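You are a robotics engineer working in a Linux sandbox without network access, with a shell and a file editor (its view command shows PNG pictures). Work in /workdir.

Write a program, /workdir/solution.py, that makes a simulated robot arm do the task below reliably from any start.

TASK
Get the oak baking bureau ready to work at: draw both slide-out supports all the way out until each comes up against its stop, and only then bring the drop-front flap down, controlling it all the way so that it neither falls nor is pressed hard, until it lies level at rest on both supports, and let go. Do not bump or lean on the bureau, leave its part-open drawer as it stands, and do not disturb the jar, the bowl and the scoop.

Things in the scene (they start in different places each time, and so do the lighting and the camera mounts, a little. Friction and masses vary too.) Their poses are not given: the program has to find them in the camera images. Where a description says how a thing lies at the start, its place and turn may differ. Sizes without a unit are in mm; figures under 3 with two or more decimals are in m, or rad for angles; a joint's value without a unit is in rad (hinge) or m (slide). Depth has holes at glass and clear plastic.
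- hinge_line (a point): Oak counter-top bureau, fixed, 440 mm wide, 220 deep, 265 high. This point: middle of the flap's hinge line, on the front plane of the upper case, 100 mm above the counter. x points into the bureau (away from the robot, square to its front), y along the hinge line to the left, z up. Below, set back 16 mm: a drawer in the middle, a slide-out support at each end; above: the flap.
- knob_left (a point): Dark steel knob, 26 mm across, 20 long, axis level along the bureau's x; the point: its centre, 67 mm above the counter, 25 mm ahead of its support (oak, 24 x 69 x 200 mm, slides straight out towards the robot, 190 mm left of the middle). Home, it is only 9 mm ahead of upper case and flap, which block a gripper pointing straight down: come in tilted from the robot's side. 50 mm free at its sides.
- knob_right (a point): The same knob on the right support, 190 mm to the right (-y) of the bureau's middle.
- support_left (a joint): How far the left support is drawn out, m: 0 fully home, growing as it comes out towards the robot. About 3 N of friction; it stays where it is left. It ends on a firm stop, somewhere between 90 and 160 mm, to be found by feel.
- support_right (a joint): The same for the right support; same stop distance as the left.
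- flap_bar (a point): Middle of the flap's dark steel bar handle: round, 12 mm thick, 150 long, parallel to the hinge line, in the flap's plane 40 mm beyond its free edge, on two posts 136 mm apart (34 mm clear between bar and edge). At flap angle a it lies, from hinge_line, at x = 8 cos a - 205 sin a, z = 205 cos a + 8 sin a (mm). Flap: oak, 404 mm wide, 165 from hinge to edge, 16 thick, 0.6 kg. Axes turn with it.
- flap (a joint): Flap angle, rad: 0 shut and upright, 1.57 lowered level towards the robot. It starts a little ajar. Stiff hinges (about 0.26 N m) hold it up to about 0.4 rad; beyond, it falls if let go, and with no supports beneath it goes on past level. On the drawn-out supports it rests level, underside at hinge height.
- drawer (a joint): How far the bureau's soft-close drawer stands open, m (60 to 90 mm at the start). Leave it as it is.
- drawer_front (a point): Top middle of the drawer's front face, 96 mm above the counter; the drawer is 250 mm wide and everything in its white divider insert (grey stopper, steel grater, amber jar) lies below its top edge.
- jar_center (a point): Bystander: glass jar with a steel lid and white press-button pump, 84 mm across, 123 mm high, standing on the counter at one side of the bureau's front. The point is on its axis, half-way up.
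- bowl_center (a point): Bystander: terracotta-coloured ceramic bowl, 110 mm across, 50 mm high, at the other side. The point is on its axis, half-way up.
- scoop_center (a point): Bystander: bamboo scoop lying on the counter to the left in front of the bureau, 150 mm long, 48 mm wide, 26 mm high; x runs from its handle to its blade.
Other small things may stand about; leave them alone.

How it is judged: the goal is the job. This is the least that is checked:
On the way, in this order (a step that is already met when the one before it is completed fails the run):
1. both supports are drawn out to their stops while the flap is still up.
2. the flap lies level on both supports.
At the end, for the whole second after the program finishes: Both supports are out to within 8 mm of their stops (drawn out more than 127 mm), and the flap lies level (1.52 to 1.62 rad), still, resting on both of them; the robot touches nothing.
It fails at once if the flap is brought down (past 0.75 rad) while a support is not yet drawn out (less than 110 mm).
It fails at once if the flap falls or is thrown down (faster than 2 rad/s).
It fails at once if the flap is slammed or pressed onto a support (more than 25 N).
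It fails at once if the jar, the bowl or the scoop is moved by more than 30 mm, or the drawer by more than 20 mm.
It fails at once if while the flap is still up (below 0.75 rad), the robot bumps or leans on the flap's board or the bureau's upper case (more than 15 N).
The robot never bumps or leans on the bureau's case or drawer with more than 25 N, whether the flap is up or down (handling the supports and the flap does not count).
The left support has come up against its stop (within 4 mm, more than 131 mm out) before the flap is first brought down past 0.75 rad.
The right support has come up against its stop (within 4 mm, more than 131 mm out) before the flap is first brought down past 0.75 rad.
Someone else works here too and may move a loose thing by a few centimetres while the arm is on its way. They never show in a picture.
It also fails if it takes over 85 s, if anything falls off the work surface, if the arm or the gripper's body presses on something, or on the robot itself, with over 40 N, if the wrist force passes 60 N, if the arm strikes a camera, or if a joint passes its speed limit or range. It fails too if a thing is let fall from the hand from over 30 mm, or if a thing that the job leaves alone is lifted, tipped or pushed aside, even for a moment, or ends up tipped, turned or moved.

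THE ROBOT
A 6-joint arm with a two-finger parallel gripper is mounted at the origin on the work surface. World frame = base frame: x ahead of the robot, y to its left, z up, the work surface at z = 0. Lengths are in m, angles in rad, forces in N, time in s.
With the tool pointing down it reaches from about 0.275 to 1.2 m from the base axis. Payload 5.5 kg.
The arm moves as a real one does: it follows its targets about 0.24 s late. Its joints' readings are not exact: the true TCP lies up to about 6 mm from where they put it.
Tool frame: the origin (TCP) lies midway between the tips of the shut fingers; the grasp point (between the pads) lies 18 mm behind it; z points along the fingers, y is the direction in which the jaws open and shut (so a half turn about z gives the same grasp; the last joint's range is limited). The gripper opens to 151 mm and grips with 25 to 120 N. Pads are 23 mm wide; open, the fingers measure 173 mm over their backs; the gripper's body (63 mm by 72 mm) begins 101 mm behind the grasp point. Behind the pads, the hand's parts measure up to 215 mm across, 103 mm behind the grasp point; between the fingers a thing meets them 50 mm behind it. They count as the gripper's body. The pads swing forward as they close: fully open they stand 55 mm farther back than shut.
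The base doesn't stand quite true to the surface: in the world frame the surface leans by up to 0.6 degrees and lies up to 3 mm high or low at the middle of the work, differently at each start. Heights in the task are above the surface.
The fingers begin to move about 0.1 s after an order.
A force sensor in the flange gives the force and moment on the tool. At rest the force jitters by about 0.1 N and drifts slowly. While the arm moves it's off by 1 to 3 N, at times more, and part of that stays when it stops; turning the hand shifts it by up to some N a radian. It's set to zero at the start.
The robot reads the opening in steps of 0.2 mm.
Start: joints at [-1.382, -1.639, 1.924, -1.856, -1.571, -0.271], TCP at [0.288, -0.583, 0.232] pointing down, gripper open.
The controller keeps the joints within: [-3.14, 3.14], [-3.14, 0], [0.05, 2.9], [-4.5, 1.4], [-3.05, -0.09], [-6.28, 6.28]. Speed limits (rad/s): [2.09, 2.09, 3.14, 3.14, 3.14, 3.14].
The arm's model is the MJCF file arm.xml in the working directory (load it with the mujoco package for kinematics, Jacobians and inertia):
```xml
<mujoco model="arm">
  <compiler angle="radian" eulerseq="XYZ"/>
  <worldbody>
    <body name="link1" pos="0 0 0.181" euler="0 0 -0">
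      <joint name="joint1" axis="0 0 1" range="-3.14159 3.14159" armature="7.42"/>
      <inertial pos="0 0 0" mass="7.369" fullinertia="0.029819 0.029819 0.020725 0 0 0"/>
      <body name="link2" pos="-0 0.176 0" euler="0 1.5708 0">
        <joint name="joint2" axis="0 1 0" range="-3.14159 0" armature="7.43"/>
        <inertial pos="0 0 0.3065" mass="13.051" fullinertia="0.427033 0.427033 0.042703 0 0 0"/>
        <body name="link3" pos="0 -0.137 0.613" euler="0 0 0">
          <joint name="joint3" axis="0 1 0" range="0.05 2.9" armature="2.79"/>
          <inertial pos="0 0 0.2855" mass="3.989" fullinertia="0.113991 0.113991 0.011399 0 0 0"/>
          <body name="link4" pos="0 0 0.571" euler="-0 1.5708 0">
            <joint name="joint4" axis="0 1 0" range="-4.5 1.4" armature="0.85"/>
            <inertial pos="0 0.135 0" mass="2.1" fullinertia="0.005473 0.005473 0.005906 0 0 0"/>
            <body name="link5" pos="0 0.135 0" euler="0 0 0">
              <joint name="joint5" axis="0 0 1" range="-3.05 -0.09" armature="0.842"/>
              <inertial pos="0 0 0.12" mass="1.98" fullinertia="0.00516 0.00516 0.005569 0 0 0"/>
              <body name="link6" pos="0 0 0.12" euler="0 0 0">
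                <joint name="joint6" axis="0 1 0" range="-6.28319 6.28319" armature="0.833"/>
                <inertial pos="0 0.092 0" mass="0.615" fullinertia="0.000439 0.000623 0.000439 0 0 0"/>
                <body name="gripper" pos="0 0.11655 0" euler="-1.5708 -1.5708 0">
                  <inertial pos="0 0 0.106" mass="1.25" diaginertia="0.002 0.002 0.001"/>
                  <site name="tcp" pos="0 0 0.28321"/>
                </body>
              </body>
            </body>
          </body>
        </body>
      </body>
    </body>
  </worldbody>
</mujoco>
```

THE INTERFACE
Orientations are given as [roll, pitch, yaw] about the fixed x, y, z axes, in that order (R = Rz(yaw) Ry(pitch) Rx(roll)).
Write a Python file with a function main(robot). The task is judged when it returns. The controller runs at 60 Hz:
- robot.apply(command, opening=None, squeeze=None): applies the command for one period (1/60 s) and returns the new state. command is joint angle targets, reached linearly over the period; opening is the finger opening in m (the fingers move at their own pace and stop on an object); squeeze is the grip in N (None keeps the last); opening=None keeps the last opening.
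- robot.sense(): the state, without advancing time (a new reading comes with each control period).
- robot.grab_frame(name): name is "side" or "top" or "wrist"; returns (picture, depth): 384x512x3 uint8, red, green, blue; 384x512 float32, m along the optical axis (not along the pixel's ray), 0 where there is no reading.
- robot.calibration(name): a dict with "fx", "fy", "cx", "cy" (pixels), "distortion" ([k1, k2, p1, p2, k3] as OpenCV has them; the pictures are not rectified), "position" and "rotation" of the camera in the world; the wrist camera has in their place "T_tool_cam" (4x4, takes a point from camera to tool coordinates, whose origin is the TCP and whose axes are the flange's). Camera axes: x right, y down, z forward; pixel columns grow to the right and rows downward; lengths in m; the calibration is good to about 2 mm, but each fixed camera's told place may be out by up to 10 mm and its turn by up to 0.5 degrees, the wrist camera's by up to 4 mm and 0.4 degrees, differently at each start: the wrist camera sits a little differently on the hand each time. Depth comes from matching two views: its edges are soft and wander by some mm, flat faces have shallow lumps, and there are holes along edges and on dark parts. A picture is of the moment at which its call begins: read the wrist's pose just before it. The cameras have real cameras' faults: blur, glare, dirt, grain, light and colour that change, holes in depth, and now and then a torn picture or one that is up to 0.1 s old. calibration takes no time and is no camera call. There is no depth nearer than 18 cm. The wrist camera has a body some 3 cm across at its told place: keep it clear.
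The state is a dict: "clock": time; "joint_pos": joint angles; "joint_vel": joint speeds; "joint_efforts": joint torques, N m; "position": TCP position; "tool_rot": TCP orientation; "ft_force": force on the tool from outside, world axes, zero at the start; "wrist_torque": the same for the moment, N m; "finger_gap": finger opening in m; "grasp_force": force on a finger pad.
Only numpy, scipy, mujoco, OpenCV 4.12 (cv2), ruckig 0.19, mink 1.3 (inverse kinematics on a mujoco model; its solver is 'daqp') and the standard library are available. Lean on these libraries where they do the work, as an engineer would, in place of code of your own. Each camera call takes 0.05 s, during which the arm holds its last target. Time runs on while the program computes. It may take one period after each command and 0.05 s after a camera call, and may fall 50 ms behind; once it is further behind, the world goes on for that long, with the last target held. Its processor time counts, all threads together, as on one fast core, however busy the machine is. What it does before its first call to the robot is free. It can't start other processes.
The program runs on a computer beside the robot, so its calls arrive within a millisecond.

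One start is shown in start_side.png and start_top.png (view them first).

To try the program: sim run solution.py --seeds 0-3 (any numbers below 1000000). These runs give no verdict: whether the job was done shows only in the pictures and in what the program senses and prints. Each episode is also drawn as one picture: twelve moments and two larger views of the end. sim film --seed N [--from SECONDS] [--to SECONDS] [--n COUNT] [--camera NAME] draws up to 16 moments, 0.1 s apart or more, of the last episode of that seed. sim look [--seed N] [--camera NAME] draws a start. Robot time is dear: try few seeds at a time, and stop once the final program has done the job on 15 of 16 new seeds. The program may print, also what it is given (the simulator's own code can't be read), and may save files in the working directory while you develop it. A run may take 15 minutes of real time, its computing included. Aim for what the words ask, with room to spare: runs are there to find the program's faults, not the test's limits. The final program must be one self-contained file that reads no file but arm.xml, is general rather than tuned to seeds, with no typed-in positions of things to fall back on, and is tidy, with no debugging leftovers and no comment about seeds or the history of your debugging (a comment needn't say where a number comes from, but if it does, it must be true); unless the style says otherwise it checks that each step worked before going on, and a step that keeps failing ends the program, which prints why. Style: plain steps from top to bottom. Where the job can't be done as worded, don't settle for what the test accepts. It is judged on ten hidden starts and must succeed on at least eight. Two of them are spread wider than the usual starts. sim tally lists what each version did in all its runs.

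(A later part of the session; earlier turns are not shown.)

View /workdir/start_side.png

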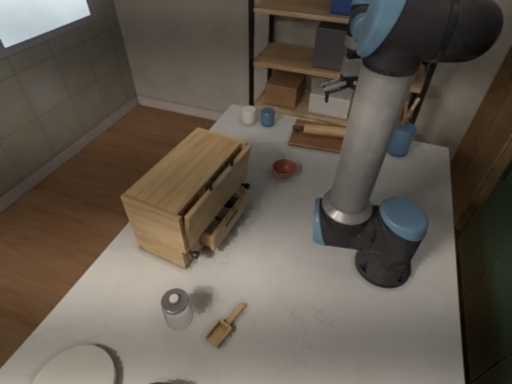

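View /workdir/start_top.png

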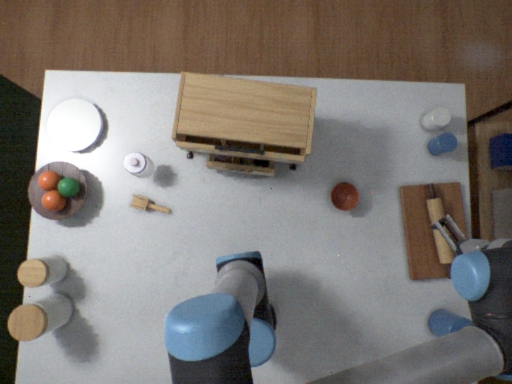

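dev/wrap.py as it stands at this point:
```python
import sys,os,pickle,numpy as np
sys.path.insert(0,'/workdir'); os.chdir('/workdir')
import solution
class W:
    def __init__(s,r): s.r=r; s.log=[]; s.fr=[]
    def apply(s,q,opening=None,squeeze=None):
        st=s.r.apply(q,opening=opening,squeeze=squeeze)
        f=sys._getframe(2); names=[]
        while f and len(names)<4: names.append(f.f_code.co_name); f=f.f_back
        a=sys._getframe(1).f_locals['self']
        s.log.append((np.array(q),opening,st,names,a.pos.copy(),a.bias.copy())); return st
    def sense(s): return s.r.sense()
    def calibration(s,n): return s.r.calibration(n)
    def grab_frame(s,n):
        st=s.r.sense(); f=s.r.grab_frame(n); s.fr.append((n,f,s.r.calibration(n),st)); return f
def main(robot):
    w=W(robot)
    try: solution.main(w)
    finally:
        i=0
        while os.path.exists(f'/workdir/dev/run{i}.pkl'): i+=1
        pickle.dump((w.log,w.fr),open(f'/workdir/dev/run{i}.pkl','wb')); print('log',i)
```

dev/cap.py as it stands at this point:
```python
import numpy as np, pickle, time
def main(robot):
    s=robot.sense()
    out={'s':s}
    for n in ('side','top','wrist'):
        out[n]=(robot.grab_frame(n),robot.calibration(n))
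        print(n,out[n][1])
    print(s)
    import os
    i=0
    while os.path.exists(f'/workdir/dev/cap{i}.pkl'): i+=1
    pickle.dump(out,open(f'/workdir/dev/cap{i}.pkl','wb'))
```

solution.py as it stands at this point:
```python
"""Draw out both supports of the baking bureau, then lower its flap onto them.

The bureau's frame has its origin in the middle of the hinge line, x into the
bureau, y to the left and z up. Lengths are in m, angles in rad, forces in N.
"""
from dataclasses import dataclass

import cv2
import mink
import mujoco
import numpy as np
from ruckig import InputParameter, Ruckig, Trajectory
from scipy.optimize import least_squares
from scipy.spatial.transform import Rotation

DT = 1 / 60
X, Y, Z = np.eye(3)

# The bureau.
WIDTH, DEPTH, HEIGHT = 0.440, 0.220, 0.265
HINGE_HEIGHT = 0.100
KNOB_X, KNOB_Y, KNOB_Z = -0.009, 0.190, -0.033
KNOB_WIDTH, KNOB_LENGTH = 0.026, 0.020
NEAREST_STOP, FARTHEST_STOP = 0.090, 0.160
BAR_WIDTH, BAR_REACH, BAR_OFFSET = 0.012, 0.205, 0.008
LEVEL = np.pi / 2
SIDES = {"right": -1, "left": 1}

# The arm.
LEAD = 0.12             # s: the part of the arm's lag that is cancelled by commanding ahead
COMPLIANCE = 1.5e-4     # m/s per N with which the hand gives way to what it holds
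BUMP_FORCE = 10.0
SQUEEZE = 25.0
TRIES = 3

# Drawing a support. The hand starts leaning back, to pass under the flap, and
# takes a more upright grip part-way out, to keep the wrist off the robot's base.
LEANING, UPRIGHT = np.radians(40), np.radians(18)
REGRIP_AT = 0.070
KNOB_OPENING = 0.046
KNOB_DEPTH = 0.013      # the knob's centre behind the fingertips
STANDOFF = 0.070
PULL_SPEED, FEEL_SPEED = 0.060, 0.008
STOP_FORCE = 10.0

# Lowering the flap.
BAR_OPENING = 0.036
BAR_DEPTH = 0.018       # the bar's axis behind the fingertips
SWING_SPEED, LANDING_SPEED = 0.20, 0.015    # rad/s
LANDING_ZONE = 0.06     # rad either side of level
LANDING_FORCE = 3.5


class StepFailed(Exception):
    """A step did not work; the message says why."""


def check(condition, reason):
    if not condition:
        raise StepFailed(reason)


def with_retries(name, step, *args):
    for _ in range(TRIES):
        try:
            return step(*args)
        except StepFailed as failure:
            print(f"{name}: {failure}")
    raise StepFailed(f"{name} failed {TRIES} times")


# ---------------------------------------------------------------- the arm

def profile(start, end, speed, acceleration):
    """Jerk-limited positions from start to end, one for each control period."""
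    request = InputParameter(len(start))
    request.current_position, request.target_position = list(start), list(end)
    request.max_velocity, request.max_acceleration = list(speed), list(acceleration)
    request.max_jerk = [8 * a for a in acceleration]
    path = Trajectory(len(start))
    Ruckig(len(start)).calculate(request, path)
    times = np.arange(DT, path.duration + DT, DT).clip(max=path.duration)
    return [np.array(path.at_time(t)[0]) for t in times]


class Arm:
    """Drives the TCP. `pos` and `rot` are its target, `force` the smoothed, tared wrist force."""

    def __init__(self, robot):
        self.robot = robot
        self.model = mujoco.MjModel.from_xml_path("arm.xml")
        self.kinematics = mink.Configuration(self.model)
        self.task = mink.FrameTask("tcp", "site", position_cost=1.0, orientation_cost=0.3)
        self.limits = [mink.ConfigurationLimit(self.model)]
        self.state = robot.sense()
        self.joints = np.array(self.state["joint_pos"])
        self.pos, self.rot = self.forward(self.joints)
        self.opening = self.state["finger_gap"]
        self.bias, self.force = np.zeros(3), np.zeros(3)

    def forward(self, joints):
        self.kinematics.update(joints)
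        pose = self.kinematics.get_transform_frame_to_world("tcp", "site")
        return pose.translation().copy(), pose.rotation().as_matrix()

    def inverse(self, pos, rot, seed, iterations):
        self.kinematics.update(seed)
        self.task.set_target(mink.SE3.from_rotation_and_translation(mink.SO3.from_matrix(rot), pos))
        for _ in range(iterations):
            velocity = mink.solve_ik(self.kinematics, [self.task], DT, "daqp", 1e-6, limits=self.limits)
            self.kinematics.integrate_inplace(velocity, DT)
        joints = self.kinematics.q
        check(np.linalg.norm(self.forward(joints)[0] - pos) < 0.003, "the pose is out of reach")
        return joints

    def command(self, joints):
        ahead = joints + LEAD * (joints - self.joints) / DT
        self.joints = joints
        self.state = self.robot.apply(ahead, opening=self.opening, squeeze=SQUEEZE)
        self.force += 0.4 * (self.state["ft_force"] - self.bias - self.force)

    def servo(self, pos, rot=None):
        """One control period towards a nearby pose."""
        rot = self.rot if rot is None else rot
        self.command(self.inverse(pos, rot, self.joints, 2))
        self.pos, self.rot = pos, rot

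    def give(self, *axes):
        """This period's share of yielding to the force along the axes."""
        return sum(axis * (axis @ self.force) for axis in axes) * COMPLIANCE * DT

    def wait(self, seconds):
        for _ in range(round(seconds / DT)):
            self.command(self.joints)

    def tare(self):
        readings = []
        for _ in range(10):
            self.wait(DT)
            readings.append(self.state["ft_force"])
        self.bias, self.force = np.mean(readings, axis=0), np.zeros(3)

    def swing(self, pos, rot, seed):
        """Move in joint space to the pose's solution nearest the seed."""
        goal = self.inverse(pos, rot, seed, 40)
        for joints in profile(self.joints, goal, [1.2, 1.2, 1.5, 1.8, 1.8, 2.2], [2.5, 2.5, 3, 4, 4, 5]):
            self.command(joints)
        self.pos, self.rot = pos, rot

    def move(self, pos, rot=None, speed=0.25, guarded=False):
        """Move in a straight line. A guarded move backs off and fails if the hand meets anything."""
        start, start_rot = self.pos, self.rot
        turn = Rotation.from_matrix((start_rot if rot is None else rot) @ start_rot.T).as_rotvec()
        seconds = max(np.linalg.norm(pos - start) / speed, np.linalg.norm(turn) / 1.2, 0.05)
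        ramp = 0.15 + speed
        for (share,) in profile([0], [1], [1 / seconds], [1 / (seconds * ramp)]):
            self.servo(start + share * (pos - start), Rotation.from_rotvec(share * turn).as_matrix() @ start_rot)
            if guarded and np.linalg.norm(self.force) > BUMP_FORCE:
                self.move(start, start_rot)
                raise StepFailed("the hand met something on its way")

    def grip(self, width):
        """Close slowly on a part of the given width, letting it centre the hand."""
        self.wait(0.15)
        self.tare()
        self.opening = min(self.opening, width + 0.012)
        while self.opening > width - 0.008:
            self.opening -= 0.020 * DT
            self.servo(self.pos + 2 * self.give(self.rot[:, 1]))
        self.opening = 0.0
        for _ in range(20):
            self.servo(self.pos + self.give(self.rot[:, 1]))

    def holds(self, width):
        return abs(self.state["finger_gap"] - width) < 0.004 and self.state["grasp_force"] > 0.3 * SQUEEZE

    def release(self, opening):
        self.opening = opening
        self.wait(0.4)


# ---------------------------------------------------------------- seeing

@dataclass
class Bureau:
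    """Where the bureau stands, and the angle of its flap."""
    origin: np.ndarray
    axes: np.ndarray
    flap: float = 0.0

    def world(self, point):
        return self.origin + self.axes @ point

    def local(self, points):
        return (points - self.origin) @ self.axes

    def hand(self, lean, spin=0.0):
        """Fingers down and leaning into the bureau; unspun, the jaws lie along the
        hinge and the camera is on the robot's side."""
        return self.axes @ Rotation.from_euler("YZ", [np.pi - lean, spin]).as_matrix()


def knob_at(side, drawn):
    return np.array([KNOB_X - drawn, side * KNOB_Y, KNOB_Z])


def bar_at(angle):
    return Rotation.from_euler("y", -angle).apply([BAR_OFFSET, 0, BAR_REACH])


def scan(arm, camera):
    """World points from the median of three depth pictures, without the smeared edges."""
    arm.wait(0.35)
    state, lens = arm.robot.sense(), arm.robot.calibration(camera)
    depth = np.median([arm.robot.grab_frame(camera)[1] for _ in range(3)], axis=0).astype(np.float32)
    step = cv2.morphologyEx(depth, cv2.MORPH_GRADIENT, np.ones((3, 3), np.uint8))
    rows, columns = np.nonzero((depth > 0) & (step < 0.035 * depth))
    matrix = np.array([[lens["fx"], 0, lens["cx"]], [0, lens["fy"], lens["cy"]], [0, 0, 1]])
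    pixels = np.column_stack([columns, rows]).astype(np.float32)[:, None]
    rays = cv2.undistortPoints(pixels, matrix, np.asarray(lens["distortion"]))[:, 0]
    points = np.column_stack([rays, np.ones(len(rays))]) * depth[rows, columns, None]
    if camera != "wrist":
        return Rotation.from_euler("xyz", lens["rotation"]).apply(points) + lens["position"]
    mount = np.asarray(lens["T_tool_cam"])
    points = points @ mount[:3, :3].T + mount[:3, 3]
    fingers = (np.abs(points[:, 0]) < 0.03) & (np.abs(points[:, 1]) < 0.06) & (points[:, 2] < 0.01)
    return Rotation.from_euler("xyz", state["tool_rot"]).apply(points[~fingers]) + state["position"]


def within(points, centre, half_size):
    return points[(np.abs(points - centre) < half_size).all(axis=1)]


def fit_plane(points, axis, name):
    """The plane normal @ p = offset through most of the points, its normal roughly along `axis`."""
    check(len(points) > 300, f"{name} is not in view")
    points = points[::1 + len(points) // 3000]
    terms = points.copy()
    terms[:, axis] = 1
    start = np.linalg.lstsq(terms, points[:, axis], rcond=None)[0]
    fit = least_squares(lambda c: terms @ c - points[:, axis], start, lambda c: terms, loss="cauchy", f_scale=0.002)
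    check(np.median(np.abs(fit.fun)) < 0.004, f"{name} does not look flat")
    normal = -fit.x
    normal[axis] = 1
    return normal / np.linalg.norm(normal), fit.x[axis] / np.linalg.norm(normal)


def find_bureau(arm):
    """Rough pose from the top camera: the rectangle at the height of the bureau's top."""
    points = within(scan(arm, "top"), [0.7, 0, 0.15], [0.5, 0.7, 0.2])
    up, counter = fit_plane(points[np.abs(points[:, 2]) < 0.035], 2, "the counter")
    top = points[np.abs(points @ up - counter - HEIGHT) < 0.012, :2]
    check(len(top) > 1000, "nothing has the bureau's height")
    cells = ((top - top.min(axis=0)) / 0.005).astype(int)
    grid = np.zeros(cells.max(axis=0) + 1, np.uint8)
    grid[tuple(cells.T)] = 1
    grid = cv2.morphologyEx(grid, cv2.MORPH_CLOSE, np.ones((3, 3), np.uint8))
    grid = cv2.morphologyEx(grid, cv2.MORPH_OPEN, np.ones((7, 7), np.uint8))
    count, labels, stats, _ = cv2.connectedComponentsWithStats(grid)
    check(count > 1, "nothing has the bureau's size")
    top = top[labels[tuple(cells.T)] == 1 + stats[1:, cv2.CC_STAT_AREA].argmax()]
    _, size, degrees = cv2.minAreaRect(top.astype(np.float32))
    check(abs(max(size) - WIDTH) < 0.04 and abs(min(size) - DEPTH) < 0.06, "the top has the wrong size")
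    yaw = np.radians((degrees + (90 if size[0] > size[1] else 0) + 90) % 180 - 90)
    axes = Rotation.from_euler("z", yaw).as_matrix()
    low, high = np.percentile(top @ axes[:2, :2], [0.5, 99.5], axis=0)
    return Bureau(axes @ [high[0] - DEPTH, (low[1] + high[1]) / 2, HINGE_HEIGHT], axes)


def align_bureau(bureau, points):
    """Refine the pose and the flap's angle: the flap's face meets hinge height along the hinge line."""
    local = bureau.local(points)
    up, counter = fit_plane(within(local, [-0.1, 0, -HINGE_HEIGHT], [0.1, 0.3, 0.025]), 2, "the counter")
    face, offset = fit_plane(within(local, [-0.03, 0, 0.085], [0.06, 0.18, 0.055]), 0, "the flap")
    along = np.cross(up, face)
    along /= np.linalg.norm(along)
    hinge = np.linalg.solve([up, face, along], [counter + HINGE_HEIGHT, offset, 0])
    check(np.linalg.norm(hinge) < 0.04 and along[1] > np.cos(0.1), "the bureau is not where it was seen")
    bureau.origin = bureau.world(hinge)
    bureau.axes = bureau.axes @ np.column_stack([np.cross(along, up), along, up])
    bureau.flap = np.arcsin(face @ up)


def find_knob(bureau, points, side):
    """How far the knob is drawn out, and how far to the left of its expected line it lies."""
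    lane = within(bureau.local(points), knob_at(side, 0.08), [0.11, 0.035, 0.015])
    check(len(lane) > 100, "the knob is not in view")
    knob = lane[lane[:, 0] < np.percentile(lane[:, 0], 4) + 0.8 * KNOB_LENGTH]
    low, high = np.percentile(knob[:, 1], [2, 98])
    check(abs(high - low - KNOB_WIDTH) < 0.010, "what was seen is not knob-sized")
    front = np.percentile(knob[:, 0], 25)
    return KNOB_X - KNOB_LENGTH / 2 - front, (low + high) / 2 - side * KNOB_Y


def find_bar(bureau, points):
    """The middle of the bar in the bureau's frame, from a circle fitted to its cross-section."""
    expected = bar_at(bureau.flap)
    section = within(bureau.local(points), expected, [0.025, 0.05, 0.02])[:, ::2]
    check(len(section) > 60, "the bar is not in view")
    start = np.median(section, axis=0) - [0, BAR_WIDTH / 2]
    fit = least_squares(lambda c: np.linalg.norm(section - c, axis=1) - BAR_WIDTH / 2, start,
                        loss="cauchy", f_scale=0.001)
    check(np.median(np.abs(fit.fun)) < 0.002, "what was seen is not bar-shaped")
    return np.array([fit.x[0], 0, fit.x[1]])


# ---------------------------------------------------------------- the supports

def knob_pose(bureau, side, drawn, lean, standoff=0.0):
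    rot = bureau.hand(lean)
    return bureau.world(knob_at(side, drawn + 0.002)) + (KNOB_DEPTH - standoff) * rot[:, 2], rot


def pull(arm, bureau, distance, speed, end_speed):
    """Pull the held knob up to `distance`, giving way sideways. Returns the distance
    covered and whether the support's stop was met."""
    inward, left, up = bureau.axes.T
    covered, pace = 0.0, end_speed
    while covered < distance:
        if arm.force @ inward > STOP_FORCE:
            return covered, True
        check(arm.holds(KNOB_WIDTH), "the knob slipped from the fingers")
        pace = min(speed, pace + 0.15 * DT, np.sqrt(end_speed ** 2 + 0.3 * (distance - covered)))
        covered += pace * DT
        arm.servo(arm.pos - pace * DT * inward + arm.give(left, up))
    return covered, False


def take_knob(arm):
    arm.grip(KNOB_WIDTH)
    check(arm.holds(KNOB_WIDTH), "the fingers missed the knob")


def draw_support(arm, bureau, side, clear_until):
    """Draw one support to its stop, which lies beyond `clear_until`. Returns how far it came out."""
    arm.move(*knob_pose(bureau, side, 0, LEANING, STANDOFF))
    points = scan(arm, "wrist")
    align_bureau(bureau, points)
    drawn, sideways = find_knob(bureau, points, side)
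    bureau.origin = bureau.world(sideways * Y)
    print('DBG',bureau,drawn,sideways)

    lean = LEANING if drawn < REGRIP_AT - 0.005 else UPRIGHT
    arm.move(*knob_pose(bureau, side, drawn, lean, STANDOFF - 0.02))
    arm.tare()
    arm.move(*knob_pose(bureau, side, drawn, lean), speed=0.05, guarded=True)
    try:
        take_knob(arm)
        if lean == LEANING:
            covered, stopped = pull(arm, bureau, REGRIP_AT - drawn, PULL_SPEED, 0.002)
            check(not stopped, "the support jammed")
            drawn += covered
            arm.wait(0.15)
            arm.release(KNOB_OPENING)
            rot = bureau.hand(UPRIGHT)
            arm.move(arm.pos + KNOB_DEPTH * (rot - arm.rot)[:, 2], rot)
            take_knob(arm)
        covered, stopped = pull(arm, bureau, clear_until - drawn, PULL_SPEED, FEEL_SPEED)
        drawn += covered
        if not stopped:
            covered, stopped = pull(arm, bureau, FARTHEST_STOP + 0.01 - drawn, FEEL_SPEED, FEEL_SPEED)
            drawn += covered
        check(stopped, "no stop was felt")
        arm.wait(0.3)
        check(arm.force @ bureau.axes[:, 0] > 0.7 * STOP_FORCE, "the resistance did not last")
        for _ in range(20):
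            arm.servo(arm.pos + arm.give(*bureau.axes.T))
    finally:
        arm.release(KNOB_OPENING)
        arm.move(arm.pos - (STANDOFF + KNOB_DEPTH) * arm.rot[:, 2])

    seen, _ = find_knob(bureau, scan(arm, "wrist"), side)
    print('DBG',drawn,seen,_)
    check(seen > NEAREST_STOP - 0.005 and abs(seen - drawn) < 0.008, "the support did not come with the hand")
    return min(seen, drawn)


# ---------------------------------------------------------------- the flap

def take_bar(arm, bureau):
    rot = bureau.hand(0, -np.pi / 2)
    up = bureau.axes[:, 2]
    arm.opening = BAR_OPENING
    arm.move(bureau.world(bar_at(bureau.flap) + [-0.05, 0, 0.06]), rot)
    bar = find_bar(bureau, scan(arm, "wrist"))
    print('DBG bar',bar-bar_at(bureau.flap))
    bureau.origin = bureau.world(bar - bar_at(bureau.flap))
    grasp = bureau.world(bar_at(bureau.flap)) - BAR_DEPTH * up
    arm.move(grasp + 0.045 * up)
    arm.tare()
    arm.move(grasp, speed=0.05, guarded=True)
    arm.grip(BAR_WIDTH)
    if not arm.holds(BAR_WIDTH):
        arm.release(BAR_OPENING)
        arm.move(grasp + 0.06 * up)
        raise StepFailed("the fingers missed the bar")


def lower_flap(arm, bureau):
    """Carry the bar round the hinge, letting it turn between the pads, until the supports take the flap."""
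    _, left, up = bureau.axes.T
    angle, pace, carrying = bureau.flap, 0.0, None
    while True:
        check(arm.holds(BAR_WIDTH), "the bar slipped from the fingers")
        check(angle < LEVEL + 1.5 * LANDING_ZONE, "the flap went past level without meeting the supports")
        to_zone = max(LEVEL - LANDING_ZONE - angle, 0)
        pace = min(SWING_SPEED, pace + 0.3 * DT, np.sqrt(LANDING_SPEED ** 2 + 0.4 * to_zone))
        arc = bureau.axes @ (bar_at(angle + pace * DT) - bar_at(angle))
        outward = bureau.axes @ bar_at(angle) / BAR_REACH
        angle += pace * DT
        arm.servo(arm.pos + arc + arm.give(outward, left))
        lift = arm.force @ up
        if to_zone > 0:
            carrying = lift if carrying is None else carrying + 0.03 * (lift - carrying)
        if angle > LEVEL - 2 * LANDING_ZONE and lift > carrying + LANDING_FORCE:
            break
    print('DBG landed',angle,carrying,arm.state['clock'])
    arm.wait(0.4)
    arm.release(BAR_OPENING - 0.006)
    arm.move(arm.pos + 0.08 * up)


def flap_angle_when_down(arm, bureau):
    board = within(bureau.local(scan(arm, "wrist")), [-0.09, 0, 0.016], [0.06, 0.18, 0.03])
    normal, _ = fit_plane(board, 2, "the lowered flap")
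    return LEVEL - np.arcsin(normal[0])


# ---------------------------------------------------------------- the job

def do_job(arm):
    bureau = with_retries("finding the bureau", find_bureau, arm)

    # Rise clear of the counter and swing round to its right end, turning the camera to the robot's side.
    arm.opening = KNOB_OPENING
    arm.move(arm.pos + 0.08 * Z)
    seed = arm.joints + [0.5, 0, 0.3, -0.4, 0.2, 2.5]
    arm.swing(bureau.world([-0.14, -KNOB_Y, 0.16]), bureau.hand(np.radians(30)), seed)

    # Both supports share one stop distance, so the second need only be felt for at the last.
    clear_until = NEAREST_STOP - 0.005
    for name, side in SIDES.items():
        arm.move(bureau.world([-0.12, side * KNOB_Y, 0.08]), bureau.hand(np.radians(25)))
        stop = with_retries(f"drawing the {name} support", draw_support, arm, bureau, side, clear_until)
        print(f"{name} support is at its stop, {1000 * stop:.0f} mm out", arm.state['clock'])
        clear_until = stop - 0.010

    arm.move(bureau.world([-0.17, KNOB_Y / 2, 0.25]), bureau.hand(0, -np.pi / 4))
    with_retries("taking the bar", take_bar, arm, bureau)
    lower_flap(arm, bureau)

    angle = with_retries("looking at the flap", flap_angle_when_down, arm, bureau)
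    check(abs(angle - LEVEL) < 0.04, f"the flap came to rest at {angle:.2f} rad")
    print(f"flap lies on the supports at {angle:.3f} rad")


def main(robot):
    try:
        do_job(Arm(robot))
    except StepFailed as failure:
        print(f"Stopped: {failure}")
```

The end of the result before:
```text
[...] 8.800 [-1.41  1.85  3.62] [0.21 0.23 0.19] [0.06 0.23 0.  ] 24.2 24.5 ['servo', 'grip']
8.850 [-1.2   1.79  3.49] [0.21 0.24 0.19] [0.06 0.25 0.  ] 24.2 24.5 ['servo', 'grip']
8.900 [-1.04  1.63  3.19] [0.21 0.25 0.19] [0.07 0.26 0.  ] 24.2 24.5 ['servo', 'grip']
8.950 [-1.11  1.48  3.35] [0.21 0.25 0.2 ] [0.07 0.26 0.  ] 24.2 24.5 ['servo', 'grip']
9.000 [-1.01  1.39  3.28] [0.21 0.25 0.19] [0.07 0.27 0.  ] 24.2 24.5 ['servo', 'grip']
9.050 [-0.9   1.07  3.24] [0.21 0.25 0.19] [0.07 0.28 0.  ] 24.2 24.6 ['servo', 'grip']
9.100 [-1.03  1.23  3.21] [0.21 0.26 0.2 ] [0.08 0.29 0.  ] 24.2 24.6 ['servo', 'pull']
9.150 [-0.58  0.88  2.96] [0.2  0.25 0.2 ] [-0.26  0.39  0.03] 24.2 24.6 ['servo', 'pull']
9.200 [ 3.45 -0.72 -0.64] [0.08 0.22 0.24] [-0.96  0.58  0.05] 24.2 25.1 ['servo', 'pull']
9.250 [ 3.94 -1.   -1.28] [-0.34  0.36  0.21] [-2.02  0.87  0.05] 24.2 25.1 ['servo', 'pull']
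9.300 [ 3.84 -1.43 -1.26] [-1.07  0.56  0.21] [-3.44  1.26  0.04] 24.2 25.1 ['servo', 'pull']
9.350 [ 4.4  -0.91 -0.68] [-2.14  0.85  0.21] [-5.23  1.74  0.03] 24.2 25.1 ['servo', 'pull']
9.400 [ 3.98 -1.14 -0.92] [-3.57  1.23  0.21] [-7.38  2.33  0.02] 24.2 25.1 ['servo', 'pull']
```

```bash
cd /workdir; python - <<'E'
import re
s=open('solution.py').read()
def rep(a,b):
    global s
    assert s.count(a)==1,a
    s=s.replace(a,b)
rep("COMPLIANCE = 1.5e-4     #","COMPLIANCE = 0.8e-4     #")
rep("""PULL_SPEED, FEEL_SPEED = 0.060, 0.008
STOP_FORCE = 10.0
""","""PULL_SPEED, FEEL_SPEED = 0.060, 0.007
STOP_FORCE = 6.0        # on top of the support's friction
""")
rep("""SWING_SPEED, LANDING_SPEED = 0.20, 0.015    # rad/s
LANDING_ZONE = 0.06     # rad either side of level
LANDING_FORCE = 3.5
""","""SWING_SPEED, LANDING_SPEED = 0.22, 0.012    # rad/s
LOOK_ANGLE = LEVEL - 0.12
LANDING_ZONE = 0.035    # either side of level
LANDING_FORCE = 3.0     # at the bar, on top of what it takes to move the flap
""")
a=s.index("    def grip(self"); b=s.index("    def release(")
s=s[:a]+'''    def feel(self, direction, speed, distance, force, width):
        """Creep along `direction`, holding a part of the given width, until it rests against
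        something that bears `force` more than it took to move it. Gives way across the direction."""
        start = self.pos
        across = null_space(direction[None]).T
        drag = min(-self.force @ direction, force)
        while (self.pos - start) @ direction < distance:
            check(self.holds(width), "the part slipped from the fingers")
            self.servo(self.pos + speed * DT * direction + self.give(*across))
            extra = -self.force @ direction - drag
            if extra < 0.6 * force:
                drag += 0.02 * extra
                continue
            # Take back what the arm still lags by, then see whether the resistance lasts.
            self.servo(self.pos + direction * ((self.state["position"] - self.pos) @ direction))
            for _ in range(45):
                push = (drag + force) * COMPLIANCE * DT * direction
                self.servo(self.pos + push + self.give(direction, *across))
            if -self.force @ direction - drag > 0.5 * force:
                return
        raise StepFailed("nothing was met")

    def grip(self, width):
        """Close slowly on a part of the given width, pausing while one finger pushes the hand over."""
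        jaws = self.rot[:, 1]
        self.wait(0.15)
        self.tare()
        self.opening = min(self.opening, width + 0.012)
        for _ in range(round(4 / DT)):
            if abs(self.force @ jaws) < 4:
                self.opening -= 0.018 * DT
            self.servo(self.pos + 3 * self.give(jaws))
            if self.opening < width - 0.006:
                break
        self.opening = 0.0
        for _ in range(15):
            self.servo(self.pos + self.give(jaws))

    def holds(self, width):
        return abs(self.state["finger_gap"] - width) < 0.005 and self.state["grasp_force"] > 0.3 * SQUEEZE

'''+s[b:]
rep("from scipy.optimize","from scipy.linalg import null_space\nfrom scipy.optimize")
open('solution.py','w').write(s)
E
```

```bash
cd /workdir; python - <<'E'
s=open('solution.py').read()
def rep(a,b):
    global s
    assert s.count(a)==1,a
    s=s.replace(a,b)
a=s.index("    def feel(self"); b=s.index("    def grip(")
s=s[:a]+'''    def feel(self, direction, speed, distance, width, drag, force):
        """Creep along `direction`, holding a part of the given width, until it rests against
        something that bears `force` more than the running `drag`. Gives way across the direction."""
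        start = self.pos
        across = null_space(direction[None]).T
        while (self.pos - start) @ direction < distance:
            check(self.holds(width), "the part slipped from the fingers")
            self.servo(self.pos + speed * DT * direction + self.give(*across))
            extra = -self.force @ direction - drag
            if extra < 0.6 * force:
                drag += 0.02 * extra
                continue
            # Take back what the arm still lags by, then press gently to see whether the resistance lasts.
            self.servo(self.pos - (LAG - LEAD) * speed * direction)
            for _ in range(round(0.6 / DT)):
                push = (drag + force) * COMPLIANCE * DT * direction
                self.servo(self.pos + push + self.give(direction, *across))
            if -self.force @ direction - drag > 0.6 * force:
                return
        raise StepFailed("nothing was met to rest against")

'''+s[b:]
rep("LEAD = 0.12             # s: the part of the arm's lag that is cancelled by commanding ahead","LAG = 0.24              # s by which it follows its targets\nLEAD = 0.12             # s of that lag that are cancelled by commanding ahead")
rep("NEAREST_STOP, FARTHEST_STOP = 0.090, 0.160\n","NEAREST_STOP, FARTHEST_STOP = 0.090, 0.160\nSUPPORT_FRICTION = 3.0\n")
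a=s.index("def knob_pose("); b=s.index("def main(")
s=s[:a]+'''def knob_pose(bureau, side, drawn, lean, standoff=0.0):
    """The hand's pose on the knob, a little ahead of its centre, or drawn back from there along the fingers."""
    rot = bureau.hand(lean)
    return bureau.world(knob_at(side, drawn + 0.002)) + (KNOB_DEPTH - standoff) * rot[:, 2], rot


def take_knob(arm):
    arm.grip(KNOB_WIDTH)
    check(arm.holds(KNOB_WIDTH), "the fingers missed the knob")


def pull(arm, bureau, distance, end_speed):
    """Pull the held knob out by `distance`, giving way sideways; ends early if it is held back."""
    inward, left, up = bureau.axes.T
    speed = 0.0
    while distance > 0:
        check(arm.holds(KNOB_WIDTH), "the knob slipped from the fingers")
        if arm.force @ inward > SUPPORT_FRICTION + BUMP_FORCE:
            arm.servo(arm.pos + (LAG - LEAD) * speed * inward)
            arm.wait(0.3)
            return
        speed = min(PULL_SPEED, speed + 0.15 * DT, np.sqrt(end_speed ** 2 + 0.3 * distance))
        distance -= speed * DT
        arm.servo(arm.pos - speed * DT * inward + arm.give(left, up))


def draw_support(arm, bureau, side, clear_until):
    """Draw one support to its stop, which lies beyond `clear_until`. Returns how far it came out."""
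    def drawn_by_hand():
        return knob_at(side, 0.002)[0] - bureau.local(arm.pos - KNOB_DEPTH * arm.rot[:, 2])[0]

    drawn, sideways = find_knob(arm, bureau, side)
    bureau.origin = bureau.world(sideways * Y)
    print('DBG',bureau.origin,np.degrees(np.arctan2(bureau.axes[1,0],bureau.axes[0,0])),bureau.axes[:,2],bureau.flap,drawn,sideways)
    lean = LEANING if drawn < REGRIP_AT - 0.005 else UPRIGHT
    arm.move(*knob_pose(bureau, side, drawn, lean, STANDOFF - 0.02))
    arm.wait(0.1)
    arm.tare()
    arm.move(*knob_pose(bureau, side, drawn, lean), speed=0.05, guarded=True)
    try:
        take_knob(arm)
        if lean == LEANING:
            pull(arm, bureau, REGRIP_AT - drawn, 0.002)
            check(drawn_by_hand() > REGRIP_AT - 0.005, "the support jammed")
            arm.wait(0.15)
            arm.release(KNOB_OPENING)
            rot = bureau.hand(UPRIGHT)
            arm.move(arm.pos + KNOB_DEPTH * (rot - arm.rot)[:, 2], rot)
            take_knob(arm)
        pull(arm, bureau, clear_until - drawn_by_hand(), FEEL_SPEED)
        arm.feel(-bureau.axes[:, 0], FEEL_SPEED, FARTHEST_STOP + 0.01 - drawn_by_hand(),
                 KNOB_WIDTH, SUPPORT_FRICTION, STOP_FORCE)
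        stop = drawn_by_hand()
    finally:
        arm.release(KNOB_OPENING)
        arm.move(arm.pos - (STANDOFF + KNOB_DEPTH) * arm.rot[:, 2])

    seen, _ = find_knob(arm, bureau, side)
    print('DBG',stop,seen,_)
    check(stop > clear_until, f"the support jammed {1000 * stop:.0f} mm out")
    check(abs(seen - stop) < 0.010, "the support did not come with the hand")
    return stop


# ---------------------------------------------------------------- the flap

def take_bar(arm, bureau):
    """Grip the middle of the bar from straight above, the jaws across it."""
    up = bureau.axes[:, 2]
    arm.opening = BAR_OPENING
    arm.move(bureau.world(bar_at(bureau.flap) + [-0.05, 0, 0.06]), bureau.hand(0, -np.pi / 2))
    bar = find_bar(arm, bureau)
    print('DBG bar',bar-bar_at(bureau.flap))
    bureau.origin = bureau.world(bar - bar_at(bureau.flap))
    grasp = bureau.world(bar_at(bureau.flap)) - BAR_DEPTH * up
    arm.move(grasp + 0.045 * up)
    arm.wait(0.1)
    arm.tare()
    arm.move(grasp, speed=0.05, guarded=True)
    arm.grip(BAR_WIDTH)
    if not arm.holds(BAR_WIDTH):
        arm.release(BAR_OPENING)
        arm.move(grasp + 0.06 * up)
        raise StepFailed("the fingers missed the bar")


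def carry_flap(arm, bureau, goal, end_speed):
    """Carry the bar round the hinge to the flap angle `goal`, letting it turn between the pads."""
    speed = 0.0
    while bureau.flap < goal:
        check(arm.holds(BAR_WIDTH), "the bar slipped from the fingers")
        check(np.linalg.norm(arm.force) < 3 * BUMP_FORCE, "the flap is held back")
        speed = min(SWING_SPEED, speed + 0.3 * DT, np.sqrt(end_speed ** 2 + 0.5 * (goal - bureau.flap)))
        bar = bureau.axes @ bar_at(bureau.flap)
        bureau.flap += speed * DT
        arc = bureau.axes @ bar_at(bureau.flap) - bar
        arm.servo(arm.pos + arc + arm.give(bar / BAR_REACH, bureau.axes[:, 1]))


def lower_flap(arm, bureau):
    up = bureau.axes[:, 2]
    carry_flap(arm, bureau, LOOK_ANGLE, 0.01)

    # The bar may have crept along the pads, so the rest of the way is taken from the picture.
    angle = with_retries("looking at the flap", measure_lowered_flap, arm, bureau)
    print('DBG look',angle,bureau.flap)
    check(abs(angle - bureau.flap) < 0.1, "the flap did not follow the hand")
    bureau.flap = angle
    carry_flap(arm, bureau, LEVEL - LANDING_ZONE, LANDING_SPEED)
    p0=arm.pos
    arm.feel(-up, LANDING_SPEED * BAR_REACH, 2.5 * LANDING_ZONE * BAR_REACH,
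             BAR_WIDTH, arm.force @ up, LANDING_FORCE)
    print('DBG landed',bureau.flap+(p0-arm.pos)@up/BAR_REACH)


# ---------------------------------------------------------------- the job

def do_job(arm):
    bureau = with_retries("finding the bureau", find_bureau, arm)

    # Rise clear of the counter and swing round to the right knob, turning the camera to the robot's side.
    arm.opening = KNOB_OPENING
    arm.move(arm.pos + 0.08 * Z)
    seed = arm.joints + [0.5, 0, 0.3, -0.4, 0.2, 2.5]
    arm.swing(bureau.world([-0.14, -KNOB_Y, 0.16]), bureau.hand(np.radians(30)), seed)

    # The supports share one stop distance, so only the first is felt for over the whole range.
    stops = []
    for name, side in SIDES.items():
        arm.move(bureau.world([-0.12, side * KNOB_Y, 0.08]), bureau.hand(np.radians(25)))
        arm.move(*knob_pose(bureau, side, 0, LEANING, STANDOFF))
        with_retries("measuring the bureau", align_bureau, arm, bureau)
        clear_until = (stops[0] if stops else NEAREST_STOP) - 0.010
        stops.append(with_retries(f"drawing the {name} support", draw_support, arm, bureau, side, clear_until))
        print(f"The {name} support is at its stop, {1000 * stops[-1]:.0f} mm out.")
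    check(np.ptp(stops) < 0.010, "the supports stopped at different distances")

    arm.move(bureau.world([-0.17, KNOB_Y / 2, 0.25]), bureau.hand(0, -np.pi / 4))
    with_retries("taking the bar", take_bar, arm, bureau)
    lower_flap(arm, bureau)

    arm.release(BAR_OPENING - 0.006)
    arm.move(arm.pos + 0.08 * bureau.axes[:, 2])
    angle = with_retries("looking at the flap", measure_lowered_flap, arm, bureau)
    check(abs(angle - LEVEL) < 0.04, f"the flap came to rest at {angle:.2f} rad")
    print(f"The flap lies on the supports at {angle:.3f} rad.")


'''+s[b:]
rep('''def align_bureau(bureau, points):
    """Refine the pose and the flap's angle: the flap's face meets hinge height along the hinge line."""
    local = bureau.local(points)''','''def align_bureau(arm, bureau):
    """Refine the pose and the flap's angle: the flap's face meets hinge height along the hinge line."""
    local = bureau.local(scan(arm, "wrist"))''')
rep("def find_knob(bureau, points, side):","def find_knob(arm, bureau, side):")
rep("within(bureau.local(points), knob_at",'within(bureau.local(scan(arm, "wrist")), knob_at')
rep("def find_bar(bureau, points):","def find_bar(arm, bureau):")
rep("within(bureau.local(points), expected",'within(bureau.local(scan(arm, "wrist")), expected')
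rep('''    return np.array([fit.x[0], 0, fit.x[1]])
''','''    return np.array([fit.x[0], 0, fit.x[1]])


def measure_lowered_flap(arm, bureau):
    """The angle of the nearly level flap, from its inner face against the counter in the same picture."""
    local = bureau.local(scan(arm, "wrist"))
    up, _ = fit_plane(within(local, [-0.15, 0, -HINGE_HEIGHT], [0.2, 0.3, 0.012]), 2, "the counter")
    face, _ = fit_plane(within(local, [-0.09, 0, 0.025], [0.06, 0.18, 0.03]), 2, "the flap")
    print('DBG',up,face)
    return LEVEL - np.arcsin(face[0]) + np.arcsin(up[0])
''')
open('solution.py','w').write(s)
E
cat > dev/dry.py <<'E'
"""kinematic dry run over a wide range of placements: clearances, joint limits, speeds"""
import sys,numpy as np,mujoco,io,contextlib
sys.path[:0]=['/workdir','/workdir/dev']
import solution as S, kin
from scipy.spatial.transform import Rotation as Ro
sp=kin.spec
G=mujoco.mjtGeom.mjGEOM_BOX
g=sp.body('gripper')
g.add_geom(name='body',type=G,size=[.036,.04,.08],pos=[0,0,.28321-.119-.08])
g.add_geom(name='link',type=G,size=[.025,.057,.035],pos=[0,0,.28321-.05-.035])
b=sp.worldbody.add_body(name='b',mocap=True)
b.add_geom(name='case',type=G,size=[.11,.22,.0825],pos=[.11,0,.0825])
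b.add_geom(name='drawer',type=G,size=[.045,.125,.035],pos=[-.029,0,-.039])
A=.33
b.add_geom(name='flap',type=G,size=[.008,.202,.0825],pos=Ro.from_euler('y',-A).apply([.008,0,.0825]),quat=np.roll(Ro.from_euler('y',-A).as_quat(),1))
m=sp.compile(); d=mujoco.MjData(m)
class R:
    def __init__(s): s.q=np.array([-1.382,-1.639,1.924,-1.856,-1.571,-.271]); s.Q=[]
    def sense(s): return dict(joint_pos=s.q,finger_gap=.15,ft_force=np.zeros(3),clock=0)
    def apply(s,q,**k): s.Q.append(sys._getframe(1).f_locals['joints']); return s.sense()
def run(r,bear,dy):
    bear,dy=np.radians([bear,dy]); o=np.array([r*np.cos(bear),r*np.sin(bear),.1]); ax=Ro.from_euler('z',bear+dy)
    S.find_bureau=lambda a:S.Bureau(o.copy(),ax.as_matrix(),A); S.align_bureau=lambda a,b:None
    seq=iter([0,.135,0,.135]); S.find_knob=lambda *a:(next(seq),0)
    S.find_bar=lambda a,b:S.bar_at(A); seq2=iter([S.LOOK_ANGLE,S.LEVEL]); S.measure_lowered_flap=lambda *a:next(seq2)
    S.Arm.holds=lambda *a:True
    def feel(s,dr,sp,dist,*a):
        for i in range(20): s.servo(s.pos+dr*(dist-(.035 if dist>.03 else .01))/20); s.wait(.3)
    S.Arm.feel=feel
    rb=R(); out=io.StringIO()
    with contextlib.redirect_stdout(out): S.main(rb)
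    Q=np.array(rb.Q); d.mocap_pos[0]=o; d.mocap_quat[0]=np.roll(ax.as_quat(),1)
    best=(1,); env=(1,)
    for i in range(0,len(Q),8):
        d.qpos[:]=Q[i]; mujoco.mj_kinematics(m,d)
        D=lambda a,b:(round(mujoco.mj_geomDistance(m,d,m.geom(a).id,m.geom(b).id,.2,None),3),a,b,i//60)
        best=min([best]+[D(a,b) for a in('base','sh','up','fore') for b in('w1','w2','w3','grip','cam') if not(a=='fore' and b in('w1','w2'))])
        if i<len(Q)-1200: env=min([env]+[D(a,b) for a in('case','drawer','flap') for b in('w1','w2','w3','body','link','cam','fore')])
    v=(abs(np.diff(Q,axis=0))*60/[2.09,2.09,3.14,3.14,3.14,3.14]).max()
    print(r,np.degrees([bear,dy]).round(),best,env,'v %.2f q3 %.2f q5 %.2f'%(v,Q[:,2].max(),Q[:,4].max()),[l for l in out.getvalue().split('\n') if 'Stopped' in l])
for r in (.55,.59,.72):
    for bear,dy in ((0,0),(18,12),(18,-12),(-18,12),(-18,-12)): run(r,bear,dy)
E
time python dev/dry.py
```

```text
0.55 [0. 0.] (0.018, 'sh', 'w2', 28) (0.0, 'case', 'body', 5) v 0.70 q3 2.85 q5 -0.89 []
Traceback (most recent call last):
  File "/workdir/dev/dry.py", line 42, in <module>
    for bear,dy in ((0,0),(18,12),(18,-12),(-18,12),(-18,-12)): run(r,bear,dy)
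                                                                ~~~^^^^^^^^^^^
  File "/workdir/dev/dry.py", line 31, in run
    with contextlib.redirect_stdout(out): S.main(rb)
                                          ~~~~~~^^^^
  File "/workdir/solution.py", line 497, in main
    do_job(Arm(robot))
    ~~~~~~^^^^^^^^^^^^
  File "/workdir/solution.py", line 480, in do_job
    stops.append(with_retries(f"drawing the {name} support", draw_support, arm, bureau, side, clear_until))
                 ~~~~~~~~~~~~^^^^^^^^^^^^^^^^^^^^^^^^^^^^^^^^^^^^^^^^^^^^^^^^^^^^^^^^^^^^^^^^^^^^^^^^^^^^^
  File "/workdir/solution.py", line 70, in with_retries
    return step(*args)
  File "/workdir/solution.py", line 404, in draw_support
    seen, _ = find_knob(arm, bureau, side)
              ~~~~~~~~~^^^^^^^^^^^^^^^^^^^
  File "/workdir/dev/dry.py", line 24, in <lambda>
    seq=iter([0,.135,0,.135]); S.find_knob=lambda *a:(next(seq),0)
                                                      ~~~~^^^^^
StopIteration

real	0m4.380s
user	0m4.053s
sys	0m0.499s
```

```bash
cd /workdir; python - <<'E'
s=open('solution.py').read()
def rep(a,b):
    global s
    assert s.count(a)==1,a
    s=s.replace(a,b)
rep("LEANING, UPRIGHT = np.radians(40), np.radians(18)\nREGRIP_AT = 0.070","LEANING, UPRIGHT = np.radians(38), np.radians(17)\nREGRIP_AT = 0.050")
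open('solution.py','w').write(s)
s=open('dev/dry.py').read()
rep("seq=iter([0,.135,0,.135])","import itertools; seq=itertools.cycle([0,.135])")
rep(".2,None),3),a,b",".2,None),3) or 1,a,b")
rep("if 'Stopped' in l","if ':' in l")
open('dev/dry.py','w').write(s)
E
time python dev/dry.py; wc -l solution.py
```

```text
0.55 [0. 0.] (0.046, 'sh', 'w2', 28) (0.008, 'drawer', 'link', 5) v 0.70 q3 2.80 q5 -0.95 []
0.55 [18. 12.] (-0.008, 'base', 'w1', 28) (0.008, 'drawer', 'link', 5) v 0.70 q3 2.90 q5 -0.92 []
0.55 [ 18. -12.] (0.004, 'base', 'w1', 9) (0.008, 'drawer', 'link', 5) v 0.70 q3 2.87 q5 -1.00 []
0.55 [-18.  12.] (-0.008, 'base', 'w1', 28) (0.008, 'drawer', 'link', 5) v 0.70 q3 2.90 q5 -0.92 []
0.55 [-18. -12.] (0.004, 'base', 'w1', 9) (0.008, 'drawer', 'link', 5) v 0.70 q3 2.87 q5 -1.00 []
0.59 [0. 0.] (0.079, 'sh', 'w2', 28) (0.008, 'drawer', 'link', 5) v 0.70 q3 2.74 q5 -0.99 []
0.59 [18. 12.] (0.019, 'sh', 'w2', 28) (0.008, 'drawer', 'link', 5) v 0.70 q3 2.85 q5 -0.94 []
0.59 [ 18. -12.] (0.027, 'sh', 'w2', 9) (0.008, 'drawer', 'link', 5) v 0.70 q3 2.84 q5 -1.07 []
0.59 [-18.  12.] (0.019, 'sh', 'w2', 28) (0.008, 'drawer', 'link', 5) v 0.70 q3 2.85 q5 -0.94 []
0.59 [-18. -12.] (0.027, 'sh', 'w2', 9) (0.008, 'drawer', 'link', 5) v 0.70 q3 2.84 q5 -1.07 []
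0.72 [0. 0.] (0.085, 'fore', 'w3', 4) (0.008, 'drawer', 'link', 6) v 0.70 q3 2.55 q5 -1.11 []
0.72 [18. 12.] (0.084, 'fore', 'w3', 4) (-0.116, 'flap', 'link', 36) v 0.70 q3 2.64 q5 -1.01 []
0.72 [ 18. -12.] (0.085, 'fore', 'w3', 6) (0.008, 'drawer', 'link', 6) v 0.70 q3 2.64 q5 -1.25 []
0.72 [-18.  12.] (0.084, 'fore', 'w3', 4) (0.008, 'drawer', 'link', 5) v 0.70 q3 2.64 q5 -1.01 []
0.72 [-18. -12.] (0.085, 'fore', 'w3', 6) (0.008, 'drawer', 'link', 6) v 0.70 q3 2.64 q5 -1.25 []
499 solution.py

real	0m23.064s
user	0m23.624s
sys	0m0.156s
```

```bash
cd /workdir; python - <<'E'
s=open('solution.py').read()
def rep(a,b):
    global s
    assert s.count(a)==1,a
    s=s.replace(a,b)
rep("""# Drawing a support. The hand starts leaning back, to pass under the flap, and
# takes a more upright grip part-way out, to keep the wrist off the robot's base.
LEANING, UPRIGHT = np.radians(38), np.radians(17)
REGRIP_AT = 0.050""","""# Drawing a support. The hand starts leaning back farther than the flap, to pass under
# it, and takes a more upright grip part-way out, to keep the wrist off the robot's base.
LOOKING, PAST_FLAP, UPRIGHT = np.radians([35, 22, 17])
REGRIP_AT = 0.045""")
rep("""    lean = LEANING if drawn < REGRIP_AT - 0.005 else UPRIGHT
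""","""    under_flap = drawn < REGRIP_AT - 0.005
    lean = bureau.flap + PAST_FLAP if under_flap else UPRIGHT
""")
rep("if lean == LEANING:","if under_flap:")
rep("0, LEANING, STANDOFF","0, LOOKING, STANDOFF")
open('solution.py','w').write(s)
E
sed -i 's/^A=.33/A=.28/; s/for r in (.55,.59,.72)/for r in (.55,.58)/' dev/dry.py; python dev/dry.py; sim run dev/wrap.py --seeds 3-5
```

```text
0.55 [0. 0.] (0.05, 'sh', 'w2', 28) (0.008, 'drawer', 'link', 5) v 0.70 q3 2.80 q5 -0.95 []
0.55 [18. 12.] (-0.006, 'sh', 'w2', 28) (0.008, 'drawer', 'link', 5) v 0.70 q3 2.90 q5 -0.92 []
0.55 [ 18. -12.] (0.006, 'base', 'w1', 8) (0.008, 'drawer', 'link', 5) v 0.70 q3 2.87 q5 -1.01 []
0.55 [-18.  12.] (-0.006, 'sh', 'w2', 28) (0.008, 'drawer', 'link', 5) v 0.70 q3 2.90 q5 -0.92 []
0.55 [-18. -12.] (0.006, 'base', 'w1', 8) (0.008, 'drawer', 'link', 5) v 0.70 q3 2.87 q5 -1.01 []
0.58 [0. 0.] (0.075, 'sh', 'w2', 28) (0.008, 'drawer', 'link', 5) v 0.70 q3 2.75 q5 -0.98 []
0.58 [18. 12.] (0.015, 'sh', 'w2', 28) (0.008, 'drawer', 'link', 5) v 0.70 q3 2.86 q5 -0.94 []
0.58 [ 18. -12.] (0.024, 'base', 'w1', 9) (0.008, 'drawer', 'link', 5) v 0.70 q3 2.85 q5 -1.06 []
0.58 [-18.  12.] (0.015, 'sh', 'w2', 28) (0.008, 'drawer', 'link', 5) v 0.70 q3 2.86 q5 -0.94 []
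0.58 [-18. -12.] (0.024, 'base', 'w1', 9) (0.008, 'drawer', 'link', 5) v 0.70 q3 2.85 q5 -1.06 []
seed 3: stopped at 85.00 s: out of time (85.0 s, 0.11 s of it while the program computed)
  peaks (forces smoothed over 0.04 s; joint_speed as a share of its limit): {'wrist_N': 36.33, 'joint_speed': 0.7}
  printed:
    DBG [ 0.64591237 -0.04019281  0.10209029] 3.7786901371899986 [-0.01487122  0.00168297  0.999888  ] 0.17043365098069946 8.098867929693526e-05 -0.0008227015578557428
    log 1
seed 4: stopped at 85.00 s: out of time (85.0 s, 0.07 s of it while the program computed)
  peaks (forces smoothed over 0.04 s; joint_speed as a share of its limit): {'wrist_N': 36.51, 'joint_speed': 0.7}
  printed:
    DBG [ 0.67550203 -0.00602855  0.10012064] -2.2072490788742356 [2.41491160e-04 6.90349329e-03 9.99976141e-01] 0.21022734393311637 0.004763059544925764 -0.006178073084404934
    log 3
seed 5: stopped at 85.00 s: out of time (85.0 s)
  peaks (forces smoothed over 0.04 s; joint_speed as a share of its limit): {'wrist_N': 34.81, 'joint_speed': 0.7}
  printed:
    DBG [0.60604212 0.03243073 0.09935905] -4.428242118633376 [-0.00288746 -0.00920388  0.99995347] 0.14834664239843695 0.0033181795926128486 -0.0016490173895820082
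    log 2
seed 3 drawn, picture: /workdir/pics/film_12_3.png
seed 4 drawn, picture: /workdir/pics/film_12_4.png
seed 5 drawn, picture: /workdir/pics/film_12_5.png
3 run
```

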